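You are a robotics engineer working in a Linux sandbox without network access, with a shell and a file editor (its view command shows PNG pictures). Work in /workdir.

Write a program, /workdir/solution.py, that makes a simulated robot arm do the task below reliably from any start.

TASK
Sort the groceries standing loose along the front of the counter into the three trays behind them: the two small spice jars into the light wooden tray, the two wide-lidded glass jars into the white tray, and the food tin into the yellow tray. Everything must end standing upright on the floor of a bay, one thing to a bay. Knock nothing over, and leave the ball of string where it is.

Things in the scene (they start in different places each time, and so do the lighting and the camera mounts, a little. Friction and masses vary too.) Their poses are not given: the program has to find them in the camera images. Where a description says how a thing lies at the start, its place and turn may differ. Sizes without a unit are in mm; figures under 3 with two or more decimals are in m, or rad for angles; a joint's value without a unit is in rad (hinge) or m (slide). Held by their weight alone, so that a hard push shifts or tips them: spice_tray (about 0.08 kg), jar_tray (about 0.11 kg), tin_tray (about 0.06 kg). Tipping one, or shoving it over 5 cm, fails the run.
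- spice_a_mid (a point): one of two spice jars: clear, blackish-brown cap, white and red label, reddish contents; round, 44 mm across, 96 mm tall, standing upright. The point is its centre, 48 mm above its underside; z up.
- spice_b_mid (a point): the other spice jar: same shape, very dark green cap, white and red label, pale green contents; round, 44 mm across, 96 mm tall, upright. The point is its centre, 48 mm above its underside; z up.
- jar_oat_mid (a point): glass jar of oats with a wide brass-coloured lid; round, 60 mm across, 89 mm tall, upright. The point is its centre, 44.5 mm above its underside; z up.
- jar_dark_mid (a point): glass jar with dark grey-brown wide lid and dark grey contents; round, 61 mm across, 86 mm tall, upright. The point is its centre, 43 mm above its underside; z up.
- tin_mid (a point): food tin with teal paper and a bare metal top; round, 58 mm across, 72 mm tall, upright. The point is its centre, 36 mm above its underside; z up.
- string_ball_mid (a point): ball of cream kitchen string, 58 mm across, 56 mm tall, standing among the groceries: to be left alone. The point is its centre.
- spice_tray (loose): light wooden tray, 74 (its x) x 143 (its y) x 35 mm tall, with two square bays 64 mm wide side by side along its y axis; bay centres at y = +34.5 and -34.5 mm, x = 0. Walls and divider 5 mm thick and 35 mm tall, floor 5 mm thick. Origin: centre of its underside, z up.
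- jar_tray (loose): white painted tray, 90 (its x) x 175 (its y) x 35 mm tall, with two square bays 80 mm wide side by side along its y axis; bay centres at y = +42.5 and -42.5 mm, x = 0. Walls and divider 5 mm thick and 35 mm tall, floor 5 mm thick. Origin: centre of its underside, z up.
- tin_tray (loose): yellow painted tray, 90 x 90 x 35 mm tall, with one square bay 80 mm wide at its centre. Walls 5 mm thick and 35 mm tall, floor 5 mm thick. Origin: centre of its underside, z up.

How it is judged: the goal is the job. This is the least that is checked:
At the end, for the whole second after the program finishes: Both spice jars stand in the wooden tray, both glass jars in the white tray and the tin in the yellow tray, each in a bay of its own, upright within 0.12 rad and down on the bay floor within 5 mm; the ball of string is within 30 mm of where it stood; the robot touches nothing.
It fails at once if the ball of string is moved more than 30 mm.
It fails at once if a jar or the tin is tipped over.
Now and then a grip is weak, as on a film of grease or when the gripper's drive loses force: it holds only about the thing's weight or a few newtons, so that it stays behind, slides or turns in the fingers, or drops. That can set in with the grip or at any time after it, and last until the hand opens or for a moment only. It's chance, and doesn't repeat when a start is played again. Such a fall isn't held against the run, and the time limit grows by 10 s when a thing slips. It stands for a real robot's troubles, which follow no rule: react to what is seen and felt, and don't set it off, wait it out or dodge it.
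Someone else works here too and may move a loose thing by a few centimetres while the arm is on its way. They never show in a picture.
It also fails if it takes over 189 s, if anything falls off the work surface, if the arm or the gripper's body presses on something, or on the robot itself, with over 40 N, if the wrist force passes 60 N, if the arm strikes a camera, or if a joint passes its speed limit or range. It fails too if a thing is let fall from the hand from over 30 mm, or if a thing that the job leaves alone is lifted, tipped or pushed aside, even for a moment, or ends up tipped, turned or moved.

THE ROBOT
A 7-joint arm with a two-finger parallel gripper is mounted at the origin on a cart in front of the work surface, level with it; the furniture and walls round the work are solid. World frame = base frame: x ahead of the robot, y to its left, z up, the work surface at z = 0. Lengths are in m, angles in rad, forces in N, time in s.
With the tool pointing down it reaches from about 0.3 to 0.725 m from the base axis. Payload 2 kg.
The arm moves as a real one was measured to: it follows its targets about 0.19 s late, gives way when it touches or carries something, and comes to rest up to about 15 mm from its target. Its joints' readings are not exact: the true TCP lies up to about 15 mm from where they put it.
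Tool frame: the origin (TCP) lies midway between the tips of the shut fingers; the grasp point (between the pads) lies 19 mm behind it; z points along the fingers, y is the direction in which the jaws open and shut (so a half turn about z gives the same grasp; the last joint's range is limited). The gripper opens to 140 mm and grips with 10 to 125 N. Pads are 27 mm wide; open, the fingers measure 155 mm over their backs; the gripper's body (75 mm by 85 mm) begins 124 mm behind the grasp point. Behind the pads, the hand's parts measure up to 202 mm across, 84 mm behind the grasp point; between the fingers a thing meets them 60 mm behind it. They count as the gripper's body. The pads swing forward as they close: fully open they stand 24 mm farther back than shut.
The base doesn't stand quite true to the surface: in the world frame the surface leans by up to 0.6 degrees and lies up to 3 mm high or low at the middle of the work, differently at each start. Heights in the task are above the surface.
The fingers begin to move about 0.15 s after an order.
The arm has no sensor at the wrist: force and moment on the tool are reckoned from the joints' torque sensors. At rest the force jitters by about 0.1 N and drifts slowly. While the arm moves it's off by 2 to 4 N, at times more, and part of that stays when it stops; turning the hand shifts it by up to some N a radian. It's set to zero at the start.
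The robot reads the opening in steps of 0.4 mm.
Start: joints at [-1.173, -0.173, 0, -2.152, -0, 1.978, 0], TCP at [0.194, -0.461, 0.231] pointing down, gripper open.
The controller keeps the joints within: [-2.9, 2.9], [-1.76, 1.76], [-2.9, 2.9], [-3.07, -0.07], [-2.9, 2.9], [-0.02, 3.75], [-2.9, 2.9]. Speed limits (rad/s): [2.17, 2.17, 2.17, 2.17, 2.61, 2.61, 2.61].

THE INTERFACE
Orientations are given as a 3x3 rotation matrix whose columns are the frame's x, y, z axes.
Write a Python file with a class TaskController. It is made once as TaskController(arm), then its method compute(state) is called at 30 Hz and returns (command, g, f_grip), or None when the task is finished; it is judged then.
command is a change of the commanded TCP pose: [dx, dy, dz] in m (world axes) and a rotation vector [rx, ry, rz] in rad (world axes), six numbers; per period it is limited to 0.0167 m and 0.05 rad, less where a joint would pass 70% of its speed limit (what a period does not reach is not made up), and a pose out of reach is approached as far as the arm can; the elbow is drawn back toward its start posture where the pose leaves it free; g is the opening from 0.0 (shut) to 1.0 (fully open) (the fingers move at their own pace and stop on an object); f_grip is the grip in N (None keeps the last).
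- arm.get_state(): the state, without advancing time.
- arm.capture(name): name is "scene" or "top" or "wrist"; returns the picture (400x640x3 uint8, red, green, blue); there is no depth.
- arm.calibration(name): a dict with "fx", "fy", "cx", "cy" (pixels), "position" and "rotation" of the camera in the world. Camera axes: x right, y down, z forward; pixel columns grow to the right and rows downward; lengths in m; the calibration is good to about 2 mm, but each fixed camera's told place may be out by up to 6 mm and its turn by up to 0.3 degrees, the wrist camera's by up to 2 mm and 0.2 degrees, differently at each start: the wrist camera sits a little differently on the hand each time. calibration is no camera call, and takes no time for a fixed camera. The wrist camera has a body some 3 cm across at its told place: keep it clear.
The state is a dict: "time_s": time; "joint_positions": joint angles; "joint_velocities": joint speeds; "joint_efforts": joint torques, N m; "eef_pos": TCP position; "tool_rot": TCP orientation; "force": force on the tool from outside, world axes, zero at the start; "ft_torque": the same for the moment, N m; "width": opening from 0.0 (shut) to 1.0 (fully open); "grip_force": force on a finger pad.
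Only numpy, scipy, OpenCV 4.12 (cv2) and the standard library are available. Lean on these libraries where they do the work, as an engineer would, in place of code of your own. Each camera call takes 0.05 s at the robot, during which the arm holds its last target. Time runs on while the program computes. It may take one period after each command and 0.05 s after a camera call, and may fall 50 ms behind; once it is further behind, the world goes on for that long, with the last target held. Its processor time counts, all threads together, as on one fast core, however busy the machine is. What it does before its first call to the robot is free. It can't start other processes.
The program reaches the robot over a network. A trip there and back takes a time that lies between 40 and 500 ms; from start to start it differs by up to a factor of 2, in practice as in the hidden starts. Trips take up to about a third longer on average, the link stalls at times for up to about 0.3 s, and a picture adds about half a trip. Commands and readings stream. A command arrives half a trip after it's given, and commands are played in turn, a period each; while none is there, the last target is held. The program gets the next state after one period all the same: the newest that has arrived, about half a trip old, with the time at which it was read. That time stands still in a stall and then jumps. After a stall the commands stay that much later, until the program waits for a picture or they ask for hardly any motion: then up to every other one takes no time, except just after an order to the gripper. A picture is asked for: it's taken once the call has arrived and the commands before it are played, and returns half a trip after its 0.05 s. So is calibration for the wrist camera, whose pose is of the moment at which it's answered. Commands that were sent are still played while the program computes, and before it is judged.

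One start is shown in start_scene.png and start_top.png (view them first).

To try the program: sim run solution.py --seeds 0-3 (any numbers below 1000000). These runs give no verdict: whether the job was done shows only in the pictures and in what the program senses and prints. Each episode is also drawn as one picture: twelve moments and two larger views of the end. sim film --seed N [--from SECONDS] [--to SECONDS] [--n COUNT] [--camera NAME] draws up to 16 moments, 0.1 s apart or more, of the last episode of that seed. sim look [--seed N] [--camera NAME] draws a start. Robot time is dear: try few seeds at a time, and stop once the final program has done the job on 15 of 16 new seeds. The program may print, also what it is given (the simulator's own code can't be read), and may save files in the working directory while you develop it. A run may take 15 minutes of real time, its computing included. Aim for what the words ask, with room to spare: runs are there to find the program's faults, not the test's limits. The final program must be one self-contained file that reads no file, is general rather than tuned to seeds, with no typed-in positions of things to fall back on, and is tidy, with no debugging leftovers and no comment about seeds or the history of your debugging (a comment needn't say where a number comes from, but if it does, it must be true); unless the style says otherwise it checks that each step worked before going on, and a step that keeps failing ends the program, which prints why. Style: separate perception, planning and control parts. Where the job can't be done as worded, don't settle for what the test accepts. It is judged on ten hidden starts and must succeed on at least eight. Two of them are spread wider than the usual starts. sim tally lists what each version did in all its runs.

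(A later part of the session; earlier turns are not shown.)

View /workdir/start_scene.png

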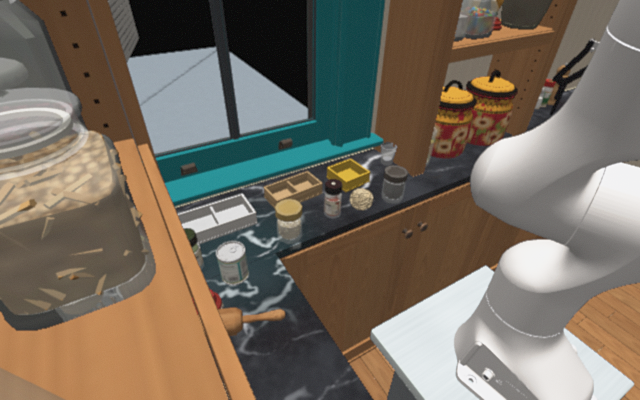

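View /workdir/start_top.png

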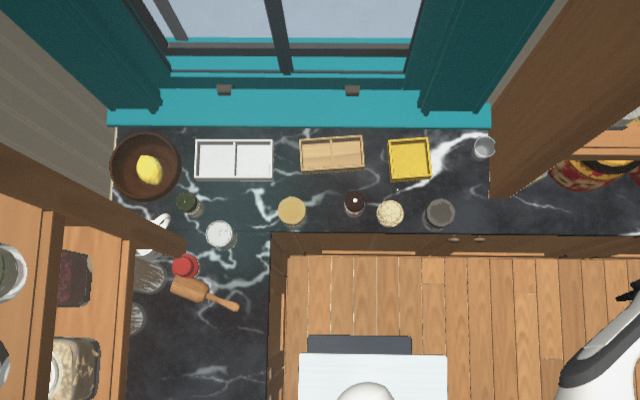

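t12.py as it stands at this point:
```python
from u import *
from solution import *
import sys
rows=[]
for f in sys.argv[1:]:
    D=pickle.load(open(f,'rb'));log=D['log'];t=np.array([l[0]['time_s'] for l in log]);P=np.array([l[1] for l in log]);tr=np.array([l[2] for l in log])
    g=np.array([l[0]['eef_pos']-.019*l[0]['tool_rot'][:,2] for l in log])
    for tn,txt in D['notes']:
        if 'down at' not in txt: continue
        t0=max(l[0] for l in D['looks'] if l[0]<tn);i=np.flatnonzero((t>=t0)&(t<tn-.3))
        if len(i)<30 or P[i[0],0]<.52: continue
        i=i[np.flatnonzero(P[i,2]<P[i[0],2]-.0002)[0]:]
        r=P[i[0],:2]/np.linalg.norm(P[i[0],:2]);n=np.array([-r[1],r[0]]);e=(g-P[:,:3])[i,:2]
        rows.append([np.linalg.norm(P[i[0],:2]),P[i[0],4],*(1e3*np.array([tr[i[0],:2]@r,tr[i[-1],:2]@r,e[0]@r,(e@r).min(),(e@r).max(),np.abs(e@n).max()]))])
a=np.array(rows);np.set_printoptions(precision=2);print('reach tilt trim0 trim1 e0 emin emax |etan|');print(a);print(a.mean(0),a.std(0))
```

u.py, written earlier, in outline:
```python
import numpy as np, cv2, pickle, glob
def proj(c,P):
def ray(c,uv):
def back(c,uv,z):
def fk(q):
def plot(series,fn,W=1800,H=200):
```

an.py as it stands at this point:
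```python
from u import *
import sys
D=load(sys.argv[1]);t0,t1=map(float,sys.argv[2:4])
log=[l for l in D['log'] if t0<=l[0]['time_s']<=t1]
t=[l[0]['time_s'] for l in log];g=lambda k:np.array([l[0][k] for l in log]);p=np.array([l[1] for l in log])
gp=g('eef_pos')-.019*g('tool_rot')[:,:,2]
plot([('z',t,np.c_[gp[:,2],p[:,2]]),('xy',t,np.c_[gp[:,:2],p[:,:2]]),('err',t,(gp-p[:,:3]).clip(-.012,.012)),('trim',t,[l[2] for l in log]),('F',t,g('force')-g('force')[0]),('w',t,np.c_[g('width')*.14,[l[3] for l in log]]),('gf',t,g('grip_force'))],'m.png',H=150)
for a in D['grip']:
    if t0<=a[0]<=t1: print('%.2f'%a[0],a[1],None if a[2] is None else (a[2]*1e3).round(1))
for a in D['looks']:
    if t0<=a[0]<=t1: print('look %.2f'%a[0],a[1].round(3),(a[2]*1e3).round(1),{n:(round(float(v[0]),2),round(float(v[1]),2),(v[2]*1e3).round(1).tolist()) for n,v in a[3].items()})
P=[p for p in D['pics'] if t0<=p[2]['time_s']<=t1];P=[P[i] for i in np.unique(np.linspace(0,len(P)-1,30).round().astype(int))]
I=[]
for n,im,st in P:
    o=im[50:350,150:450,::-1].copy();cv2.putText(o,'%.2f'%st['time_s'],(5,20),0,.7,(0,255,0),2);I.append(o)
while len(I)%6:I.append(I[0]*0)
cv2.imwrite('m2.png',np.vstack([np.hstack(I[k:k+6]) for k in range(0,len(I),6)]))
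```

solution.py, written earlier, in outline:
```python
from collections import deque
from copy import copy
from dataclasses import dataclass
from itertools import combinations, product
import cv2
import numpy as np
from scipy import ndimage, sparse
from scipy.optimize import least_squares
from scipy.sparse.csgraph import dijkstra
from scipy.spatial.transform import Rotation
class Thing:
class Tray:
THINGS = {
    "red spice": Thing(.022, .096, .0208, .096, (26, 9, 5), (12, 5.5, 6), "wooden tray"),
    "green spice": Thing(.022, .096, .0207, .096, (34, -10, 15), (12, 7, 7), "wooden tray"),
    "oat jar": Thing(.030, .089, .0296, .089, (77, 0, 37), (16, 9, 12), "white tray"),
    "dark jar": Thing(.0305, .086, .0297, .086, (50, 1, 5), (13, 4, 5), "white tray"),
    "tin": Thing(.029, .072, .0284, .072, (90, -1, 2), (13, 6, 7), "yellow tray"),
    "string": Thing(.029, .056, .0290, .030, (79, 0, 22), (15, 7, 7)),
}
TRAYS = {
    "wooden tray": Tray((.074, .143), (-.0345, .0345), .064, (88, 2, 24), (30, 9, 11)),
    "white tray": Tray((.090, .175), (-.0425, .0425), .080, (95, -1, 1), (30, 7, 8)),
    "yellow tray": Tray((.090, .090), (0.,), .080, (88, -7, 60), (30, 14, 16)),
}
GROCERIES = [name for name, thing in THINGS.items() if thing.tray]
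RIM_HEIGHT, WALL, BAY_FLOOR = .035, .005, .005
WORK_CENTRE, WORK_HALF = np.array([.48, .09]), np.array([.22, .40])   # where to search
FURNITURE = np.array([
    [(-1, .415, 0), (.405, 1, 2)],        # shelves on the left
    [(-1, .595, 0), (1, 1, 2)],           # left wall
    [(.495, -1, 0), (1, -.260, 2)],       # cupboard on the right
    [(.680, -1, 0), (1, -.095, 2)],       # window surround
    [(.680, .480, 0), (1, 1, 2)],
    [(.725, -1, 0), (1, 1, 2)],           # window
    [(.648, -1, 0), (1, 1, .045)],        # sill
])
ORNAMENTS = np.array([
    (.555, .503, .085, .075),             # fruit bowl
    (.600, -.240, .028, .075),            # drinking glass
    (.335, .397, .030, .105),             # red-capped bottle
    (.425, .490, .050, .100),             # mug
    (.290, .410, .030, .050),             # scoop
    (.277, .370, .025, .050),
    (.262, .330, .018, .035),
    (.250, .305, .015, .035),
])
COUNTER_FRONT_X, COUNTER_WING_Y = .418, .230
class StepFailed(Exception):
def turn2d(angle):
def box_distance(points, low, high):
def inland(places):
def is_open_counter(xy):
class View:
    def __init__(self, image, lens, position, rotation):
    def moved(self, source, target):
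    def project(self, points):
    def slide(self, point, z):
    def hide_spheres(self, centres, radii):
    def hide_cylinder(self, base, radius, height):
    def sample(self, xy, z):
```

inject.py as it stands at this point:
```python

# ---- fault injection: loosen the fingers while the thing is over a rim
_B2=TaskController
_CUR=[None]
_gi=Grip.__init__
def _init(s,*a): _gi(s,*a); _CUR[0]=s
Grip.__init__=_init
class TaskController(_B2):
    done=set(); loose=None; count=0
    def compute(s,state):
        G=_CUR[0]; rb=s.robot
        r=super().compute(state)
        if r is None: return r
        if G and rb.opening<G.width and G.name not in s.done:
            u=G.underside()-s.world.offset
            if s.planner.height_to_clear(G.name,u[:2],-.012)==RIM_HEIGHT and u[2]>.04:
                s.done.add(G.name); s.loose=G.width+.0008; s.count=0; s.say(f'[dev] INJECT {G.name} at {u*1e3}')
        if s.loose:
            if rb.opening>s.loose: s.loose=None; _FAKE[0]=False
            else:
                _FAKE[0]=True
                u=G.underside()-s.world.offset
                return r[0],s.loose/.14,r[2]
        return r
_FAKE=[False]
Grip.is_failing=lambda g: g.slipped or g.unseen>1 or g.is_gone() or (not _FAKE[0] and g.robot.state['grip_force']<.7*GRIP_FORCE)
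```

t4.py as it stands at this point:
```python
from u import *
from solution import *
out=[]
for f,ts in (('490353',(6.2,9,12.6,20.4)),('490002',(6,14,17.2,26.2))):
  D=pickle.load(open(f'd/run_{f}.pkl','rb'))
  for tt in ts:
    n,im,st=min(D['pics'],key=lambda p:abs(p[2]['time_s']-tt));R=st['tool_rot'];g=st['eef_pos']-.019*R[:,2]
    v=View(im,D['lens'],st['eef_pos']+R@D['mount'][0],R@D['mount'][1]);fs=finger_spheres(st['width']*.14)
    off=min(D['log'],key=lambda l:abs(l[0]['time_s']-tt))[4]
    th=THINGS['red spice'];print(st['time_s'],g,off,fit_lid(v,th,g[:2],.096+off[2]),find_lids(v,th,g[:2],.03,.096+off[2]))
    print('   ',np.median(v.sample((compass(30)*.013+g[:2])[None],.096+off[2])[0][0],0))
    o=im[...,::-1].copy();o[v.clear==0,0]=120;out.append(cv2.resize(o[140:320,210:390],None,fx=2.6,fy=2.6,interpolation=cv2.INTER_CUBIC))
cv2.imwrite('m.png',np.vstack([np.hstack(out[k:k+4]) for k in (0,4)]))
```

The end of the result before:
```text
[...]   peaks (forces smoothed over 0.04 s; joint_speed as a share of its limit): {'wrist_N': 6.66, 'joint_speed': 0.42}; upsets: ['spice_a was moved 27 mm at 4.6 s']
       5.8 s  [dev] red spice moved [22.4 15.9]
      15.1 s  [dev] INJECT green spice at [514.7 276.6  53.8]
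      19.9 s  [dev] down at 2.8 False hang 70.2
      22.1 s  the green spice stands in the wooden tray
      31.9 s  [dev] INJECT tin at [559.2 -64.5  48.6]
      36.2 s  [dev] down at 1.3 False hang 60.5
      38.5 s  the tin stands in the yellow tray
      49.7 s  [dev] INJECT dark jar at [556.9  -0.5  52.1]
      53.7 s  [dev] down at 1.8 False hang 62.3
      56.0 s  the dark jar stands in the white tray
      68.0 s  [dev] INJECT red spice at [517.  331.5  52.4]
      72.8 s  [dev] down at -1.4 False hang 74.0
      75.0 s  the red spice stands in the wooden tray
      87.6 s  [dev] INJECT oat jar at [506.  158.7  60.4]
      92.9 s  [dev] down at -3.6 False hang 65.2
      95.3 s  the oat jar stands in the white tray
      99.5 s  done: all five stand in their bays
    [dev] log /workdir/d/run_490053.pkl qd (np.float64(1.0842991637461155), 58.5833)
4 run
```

```bash
cd /workdir; python3 t12.py d/run*.pkl | tail -1; python3 t10.py d/run*.pkl; sed -i 's/G.width+.0008/G.width+.0028/; s/u=G.underside()-s.world.offset$/u=rb.target()[:3]-[0,0,G.hang()]/; s/-.012)==RIM/-.008)==RIM/' inject.py; cat dev.py inject.py > dev2.py; mv d/run*.pkl d/old; sim run dev2.py --seeds 20-23 | grep -v "printed"
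```

```text
[ 0.6   0.07  4.27  7.81 -0.03 -2.57  1.88  1.44] [0.03 0.17 2.36 2.63 1.81 1.32 0.79 0.67]
488857 arm 17@57 bay 5@15 fing 27@45 held 19@64 open 23@58 rim 13@13
489268 arm 1@92 bay 4@110 fing 3@92 held 9@97 open -3@94 rim 14@53
489369 arm 18@55 bay 4@34 fing 24@113 held 22@94 open 22@78 rim 14@14
490053 arm 10@78 bay 4@91 fing 12@64 held 9@64 open 15@81 rim 12@50
seed 20: ran (62.22 s, 7.96 s of it while the program computed)
  peaks (forces smoothed over 0.04 s; joint_speed as a share of its limit): {'wrist_N': 6.2, 'joint_speed': 0.34}; upsets: ['spice_a was moved 26 mm at 3.8 s']
       5.2 s  [dev] red spice moved [-17.7  14.3]
      12.2 s  [dev] put down [0. 0. 0.] gf 21 unseen 0 move [0. 0.] floor 0.0
      14.7 s  [dev] down at -0.3 False hang 71.2
      14.7 s  the grip on the red spice failed
      26.6 s  [dev] INJECT red spice at [521.5 228.   50. ]
      28.0 s  [dev] put down [ -6.8   3.1 -40.9] gf 0 unseen 0 move [ 9.2 -7.9] floor 0.005
      31.8 s  [dev] down at 11.5 False hang 101.6
      31.9 s  [dev] put down [-18.4  16.2 -29.9] gf 0 unseen 0 move [ 11.7 -13.3] floor 0.005
      35.7 s  [dev] down at -1.3 False hang 101.6
      35.7 s  the grip on the red spice failed
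      37.6 s  [dev] red spice moved [-11.4  11.8]
      37.6 s  the red spice stands in the wooden tray
      47.0 s  [dev] INJECT oat jar at [504.9 -47.7  50. ]
      49.3 s  [dev] put down [0. 0. 0.] gf 0 unseen 2 move [-0.1  1. ] floor 0.005
      51.8 s  [dev] down at -5.6 False hang 67.4
      51.8 s  the grip on the oat jar failed
      59.4 s  giving up: cannot find standing: oat jar
    [dev] log /workdir/d/run_489369.pkl qd (np.float64(0.7493400102312063), 55.175)
seed 21: ran (28.82 s, 6.22 s of it while the program computed)
  peaks (forces smoothed over 0.04 s; joint_speed as a share of its limit): {'wrist_N': 4.44, 'joint_speed': 0.27}
      13.0 s  [dev] INJECT tin at [532.1 151.5  50. ]
      14.3 s  [dev] put down [0. 0. 0.] gf 0 unseen 2 move [10.4 -7.1] floor 0.005
      17.7 s  [dev] down at -5.0 False hang 57.7
      17.7 s  the grip on the tin failed
      26.2 s  giving up: cannot find standing: tin
    [dev] log /workdir/d/run_489268.pkl qd (np.float64(0.5956526809998972), 4.9083)
seed 22: ran (84.2 s, 10.22 s of it while the program computed)
  peaks (forces smoothed over 0.04 s; joint_speed as a share of its limit): {'wrist_N': 4.23, 'joint_speed': 0.38}
       9.9 s  [dev] put down [0. 0. 0.] gf 18 unseen 0 move [0. 0.] floor 0.0
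      11.5 s  [dev] down at -2.3 False hang 70.2
      11.5 s  the grip on the red spice failed
      20.2 s  [dev] put down [0. 0. 0.] gf 15 unseen 0 move [0. 0.] floor 0.0
      21.8 s  [dev] down at 3.0 False hang 72.1
      21.8 s  the grip on the red spice failed
      32.2 s  [dev] INJECT red spice at [ 505.5 -120.    50. ]
      34.4 s  [dev] put down [0. 0. 0.] gf 0 unseen 2 move [ 0.4 -0.4] floor 0.005
      36.7 s  [dev] down at -4.2 False hang 72.0
      36.7 s  the grip on the red spice failed
      56.6 s  [dev] down at 0.6 False hang 72.5
      58.7 s  the red spice stands in the wooden tray
      68.1 s  [dev] INJECT dark jar at [496.  270.2  50. ]
      69.5 s  [dev] string moved [-10.3 -18.8]
      69.5 s  [dev] put down [0. 0. 0.] gf 0 unseen 2 move [14.4 -2.8] floor 0.005
      72.9 s  [dev] down at -5.5 False hang 61.0
      72.9 s  the grip on the dark jar failed
      81.5 s  giving up: cannot find standing: dark jar
    [dev] log /workdir/d/run_488857.pkl qd (np.float64(0.8152725374239799), 39.9333)
seed 23: ran (47.81 s, 6.96 s of it while the program computed)
  peaks (forces smoothed over 0.04 s; joint_speed as a share of its limit): {'wrist_N': 6.6, 'joint_speed': 0.39}; upsets: ['spice_a was moved 27 mm at 4.5 s']
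       5.7 s  [dev] red spice moved [22.4 15.9]
      15.3 s  [dev] INJECT green spice at [509. 276.  50.]
      16.8 s  [dev] put down [ -0.6   0.6 -22.2] gf 3 unseen 0 move [ 3.8 -7.3] floor 0.005
      20.0 s  [dev] down at 0.9 False hang 93.2
      20.0 s  the grip on the green spice failed
      22.0 s  the green spice stands in the wooden tray
      31.4 s  [dev] INJECT tin at [563.6 -54.4  50. ]
      32.7 s  [dev] yellow tray moved [ -2.1 -19.3]
      33.4 s  [dev] put down [0. 0. 0.] gf 0 unseen 2 move [ -1.2 -27.3] floor 0.005
      37.5 s  [dev] down at -3.3 False hang 60.8
      37.5 s  the grip on the tin failed
      45.1 s  giving up: cannot find standing: tin
    [dev] log /workdir/d/run_490053.pkl qd (np.float64(0.8495494192522597), 40.8417)
seed 20 drawn, picture: /workdir/pics/film_34_20.png
seed 21 drawn, picture: /workdir/pics/film_34_21.png
seed 22 drawn, picture: /workdir/pics/film_34_22.png
seed 23 drawn, picture: /workdir/pics/film_34_23.png
4 run
```

```bash
cd /workdir; python3 -c "
from u import *
rows=[]
for f,t0 in (('489369',47),('489268',13),('488857',68),('490053',31.4)):
    D=load(f'd/run_{f}.pkl');P=[p for p in D['pics'] if p[2]['time_s']>t0 and p[0]=='wrist'];T=[p for p in D['pics'] if p[0]=='top'][-1]
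    r=[]
    for n,im,st in P[:2]+P[-2:]:
        o=im[60:360,150:450,::-1].copy();cv2.putText(o,'%.1f'%st['time_s'],(5,20),0,.7,(0,255,0),2);r.append(o)
    r.append(cv2.resize(T[1][110:260,150:480,::-1],None,fx=2,fy=2,interpolation=cv2.INTER_CUBIC));rows.append(np.hstack(r))
cv2.imwrite('m.png',np.vstack(rows))"
```

View /workdir/m.png

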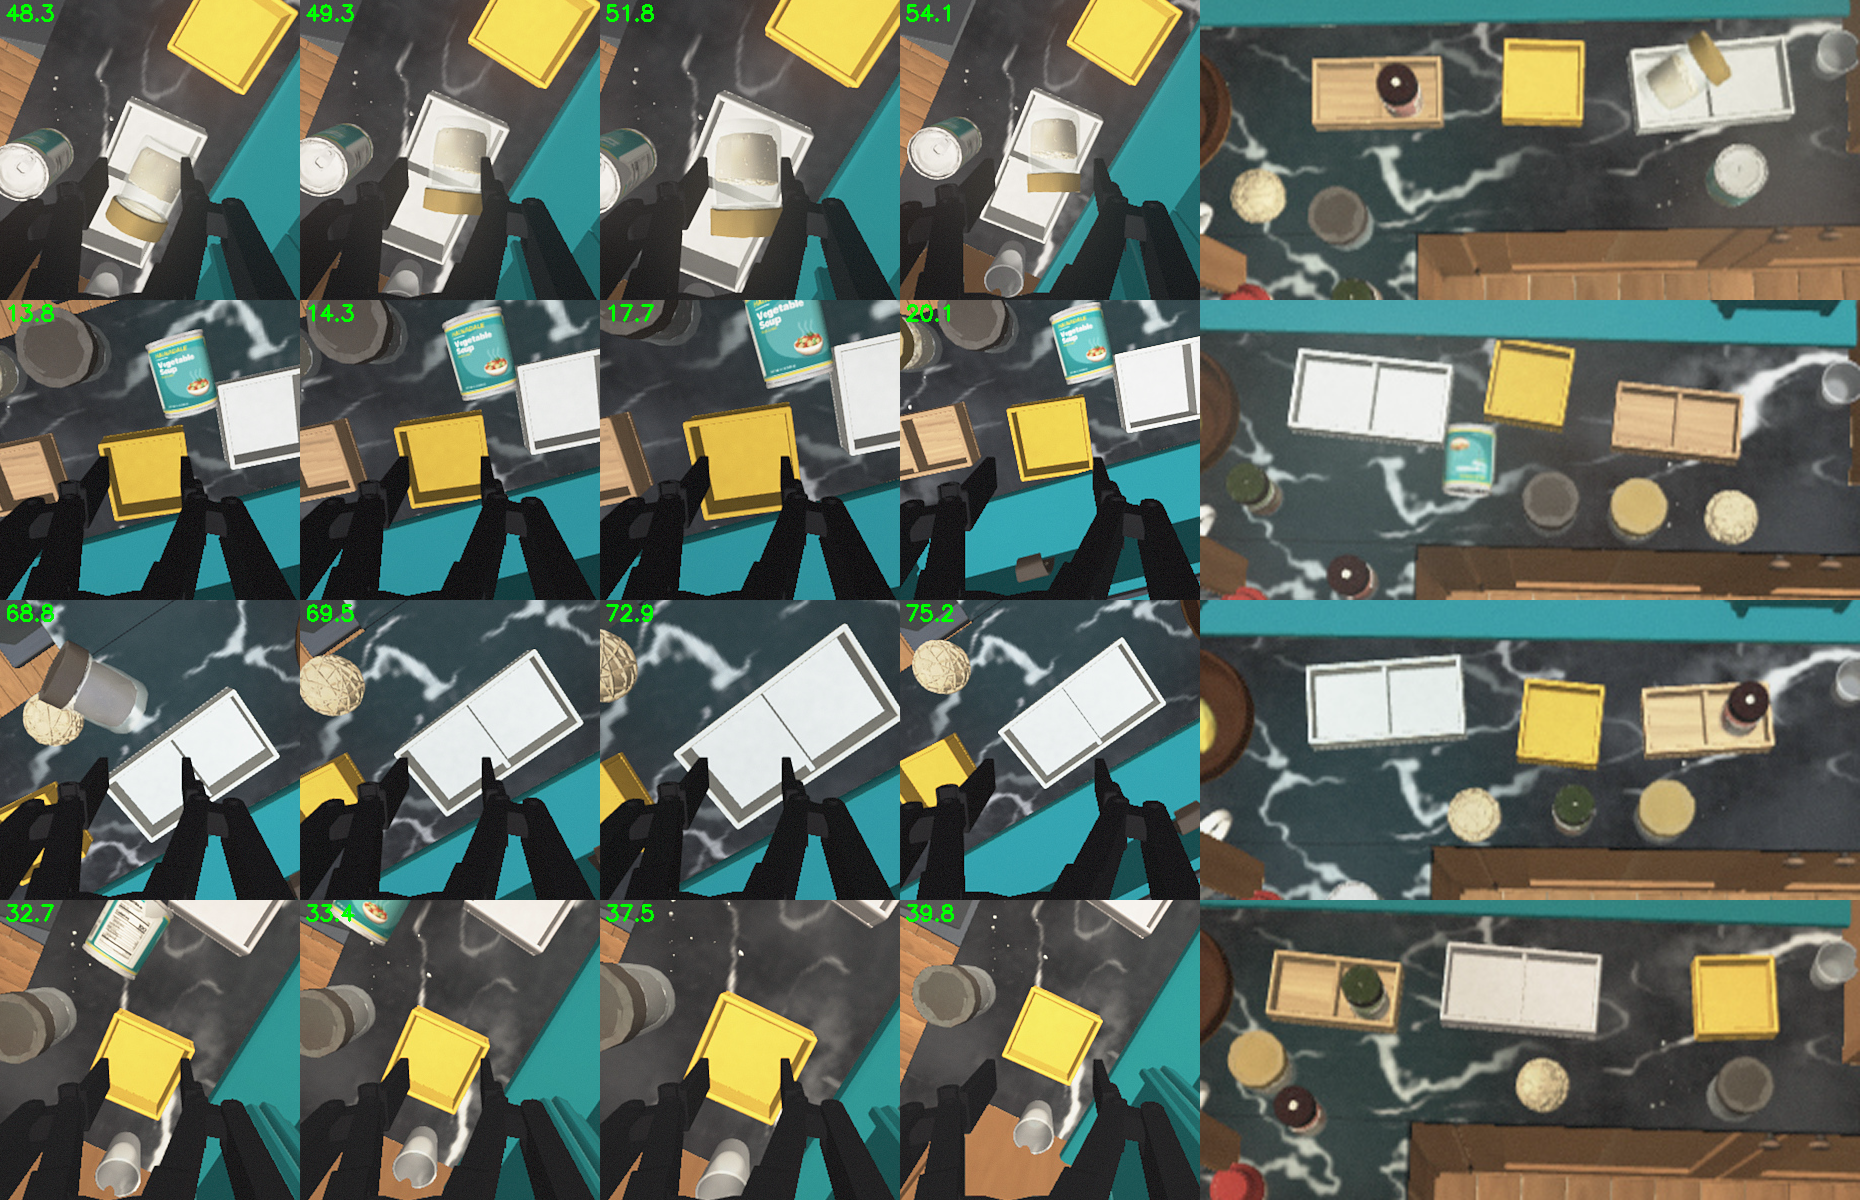

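```bash
cd /workdir; rm d/run*.pkl; python3 an.py d/old/run_489268.pkl 86 100 | grep look | cut -c1-220; cat > chk.py <<'E'
from u import *
from solution import *
import sys
out=[]
for f in sys.argv[1:]:
    D=load(f);T=[p[1] for p in D['pics'] if p[0]=='top'];c=D['top']
    if len(T)<2: continue
    W=[]
    for im in (T[0],T[-1]):
        w=WorldMap();m=w.survey(View(im,c,c['position'],c['rotation']));W.append(w)
    d=cv2.GaussianBlur(np.abs(T[0].astype('f4')-T[-1]).max(2),(0,0),1.2);o=[]
    for x,y,r,h in ORNAMENTS:
        m=np.zeros((400,640),'u1');cv2.circle(m,tuple(proj(c,[x,y,h*.7]).astype(int).tolist()),int(r*440),1,-1);o.append(int(d[m>0].max()))
    print(f[-10:-4],'ball %.1f'%(1e3*np.linalg.norm(W[0].things['string']-W[1].things['string'])),'trays',[round(1e3*float(np.linalg.norm(W[0].trays[n][0]-W[1].trays[n][0])),1) for n in TRAYS],'off-centre',[round(1e3*float(min(np.linalg.norm(W[1].things[n]-b) for b in W[1].bay_centres(THINGS[n].tray)))) for n in GROCERIES if n in W[1].things],'ornaments',o)
E
python3 chk.py d/old/*.pkl
```

View /workdir/m2.png

```text
look 86.95 [0.472 0.409 0.157 1.309 0.6  ] [  0.1 -16.3   0.6] {'green spice': (0.86, 1.0, [-0.5, -0.7]), 'oat jar': (0.84, 1.0, [0.0, 0.0])}
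look 95.88 [0.468 0.41  0.085 1.309 0.6  ] [  0.3 -11.8   4.3] {'oat jar': (0.85, 0.85, [0.0, 0.0])}
488157 ball 0.3 trays [0.2, 0.3, 0.0] off-centre [5, 5, 4, 6, 3] ornaments [16, 16, 17, 17, 17, 18, 17, 18]
488857 ball 0.4 trays [0.1, 0.1, 0.0] off-centre [1, 4, 5, 4, 2] ornaments [9, 9, 10, 10, 10, 10, 10, 10]
489191 ball 0.4 trays [0.2, 0.0, 0.1] off-centre [4, 6, 6, 4, 2] ornaments [8, 7, 8, 8, 8, 8, 8, 7]
489268 ball 0.3 trays [0.1, 0.0, 0.0] off-centre [1, 5, 4, 4, 4] ornaments [10, 9, 11, 10, 10, 11, 10, 10]
489369 ball 0.2 trays [0.1, 0.1, 0.0] off-centre [3, 1, 5, 4, 4] ornaments [6, 10, 6, 5, 5, 5, 5, 5]
489764 ball 0.3 trays [0.1, 0.2, 0.1] off-centre [5, 3, 4, 3, 4] ornaments [7, 5, 6, 6, 5, 5, 5, 6]
489827 ball 0.2 trays [0.0, 0.1, 0.1] off-centre [3, 3, 5, 8, 4] ornaments [7, 5, 6, 5, 6, 5, 5, 6]
489977 ball 0.4 trays [0.1, 0.1, 0.1] off-centre [2, 3, 3, 7, 5] ornaments [7, 5, 6, 5, 6, 6, 6, 6]
490002 ball 0.3 trays [0.1, 0.1, 0.1] off-centre [3, 6, 3, 5, 1] ornaments [10, 10, 10, 9, 10, 11, 10, 10]
490053 ball 0.4 trays [0.2, 0.1, 0.9] off-centre [4, 5, 3, 6, 2] ornaments [19, 19, 20, 18, 19, 19, 18, 19]
490353 ball 0.2 trays [0.3, 0.1, 0.2] off-centre [5, 4, 6, 5, 2] ornaments [6, 3, 5, 6, 4, 4, 4, 4]
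490569 ball 0.5 trays [0.1, 0.1, 0.0] off-centre [4, 2, 5, 4, 1] ornaments [7, 4, 5, 5, 5, 5, 6, 5]
490621 ball 0.1 trays [0.1, 0.2, 0.1] off-centre [6, 4, 6, 4, 4] ornaments [7, 7, 7, 7, 7, 7, 7, 7]
490690 ball 0.5 trays [0.1, 0.2, 0.1] off-centre [6, 4, 6, 5, 3] ornaments [8, 6, 6, 6, 6, 6, 6, 7]
490764 ball 0.5 trays [0.1, 0.2, 0.0] off-centre [3, 3, 4, 6, 3] ornaments [8, 8, 8, 8, 9, 8, 7, 8]
491459 ball 0.5 trays [0.1, 0.1, 0.1] off-centre [3, 2, 5, 5, 4] ornaments [9, 10, 10, 9, 10, 9, 10, 11]
492031 ball 0.4 trays [0.1, 0.1, 0.1] off-centre [5, 4, 7, 6, 3] ornaments [14, 14, 13, 14, 14, 14, 13, 14]
492783 ball 0.3 trays [0.4, 0.1, 0.0] off-centre [1, 3, 3, 6, 6] ornaments [7, 7, 7, 7, 6, 7, 6, 7]
```

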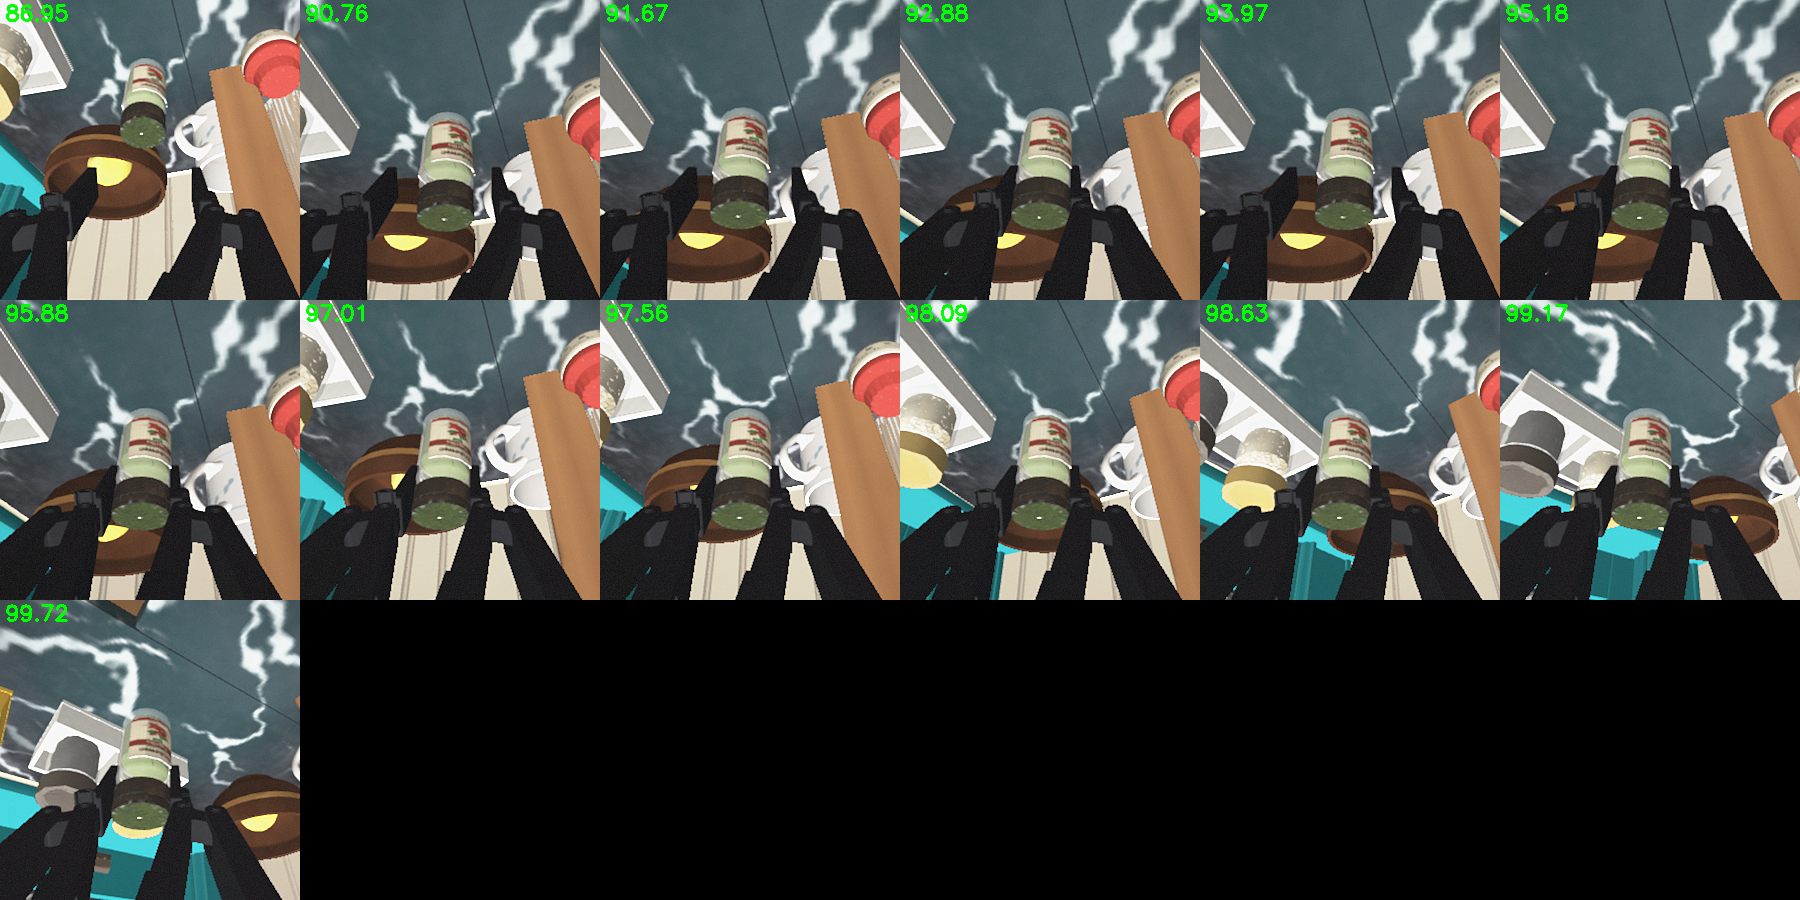

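```bash
cd /workdir; cat > t13.py <<'E'
from u import *
from solution import *
out=[]
C=[]
for f in glob.glob('d/old/*.pkl'):
    D=pickle.load(open(f,'rb'))
    for L in D['looks']: C.append((f,L[0],L[1]))
for want in ([.47,.41,.157,1.3,.6],[.36,.31,.155,1.3,0],[.45,.33,.155,0,0],[.46,-.2,.155,-1,0.1],[.58,-.15,.155,-1,0],[.57,.33,.155,-.7,0]):
    f,tt,p=min(C,key=lambda c:np.linalg.norm((c[2]-want)*[1,1,1,.05,.1]));D=load(f);L=min(D['looks'],key=lambda l:abs(l[0]-tt))
    n,im,st=min(D['pics'],key=lambda p:abs(p[2]['time_s']-tt));R=st['tool_rot']
    v=View(im,D['lens'],st['eef_pos']+R@D['mount'][0]-L[2],R@D['mount'][1]);o=cv2.resize(im,None,fx=1.5,fy=1.5,interpolation=cv2.INTER_CUBIC)[...,::-1].copy()
    def pl(P,c,cl=True): cv2.polylines(o,[(v.project(np.array(P,float))*1.5).clip(-5e3,5e3).astype('i4')],cl,c)
    for x,y,r,h in ORNAMENTS:
        for z,c in ((0,(0,255,0)),(h,(0,0,255))): pl(np.c_[compass(30)*r+(x,y),[z]*30],c)
    for x,y in ((.405,.415),(.495,-.26),(.68,-.095),(.68,.48)): pl([[x,y,0],[x,y,.22]],(255,0,255))
    pl([[.648,p[1]-.15,.045],[.648,p[1]+.15,.045]],(255,0,255))
    out.append(o)
cv2.imwrite('m.png',np.vstack([np.hstack(out[k:k+2]) for k in range(0,6,2)]))
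E
python3 t13.py
```

View /workdir/m.png

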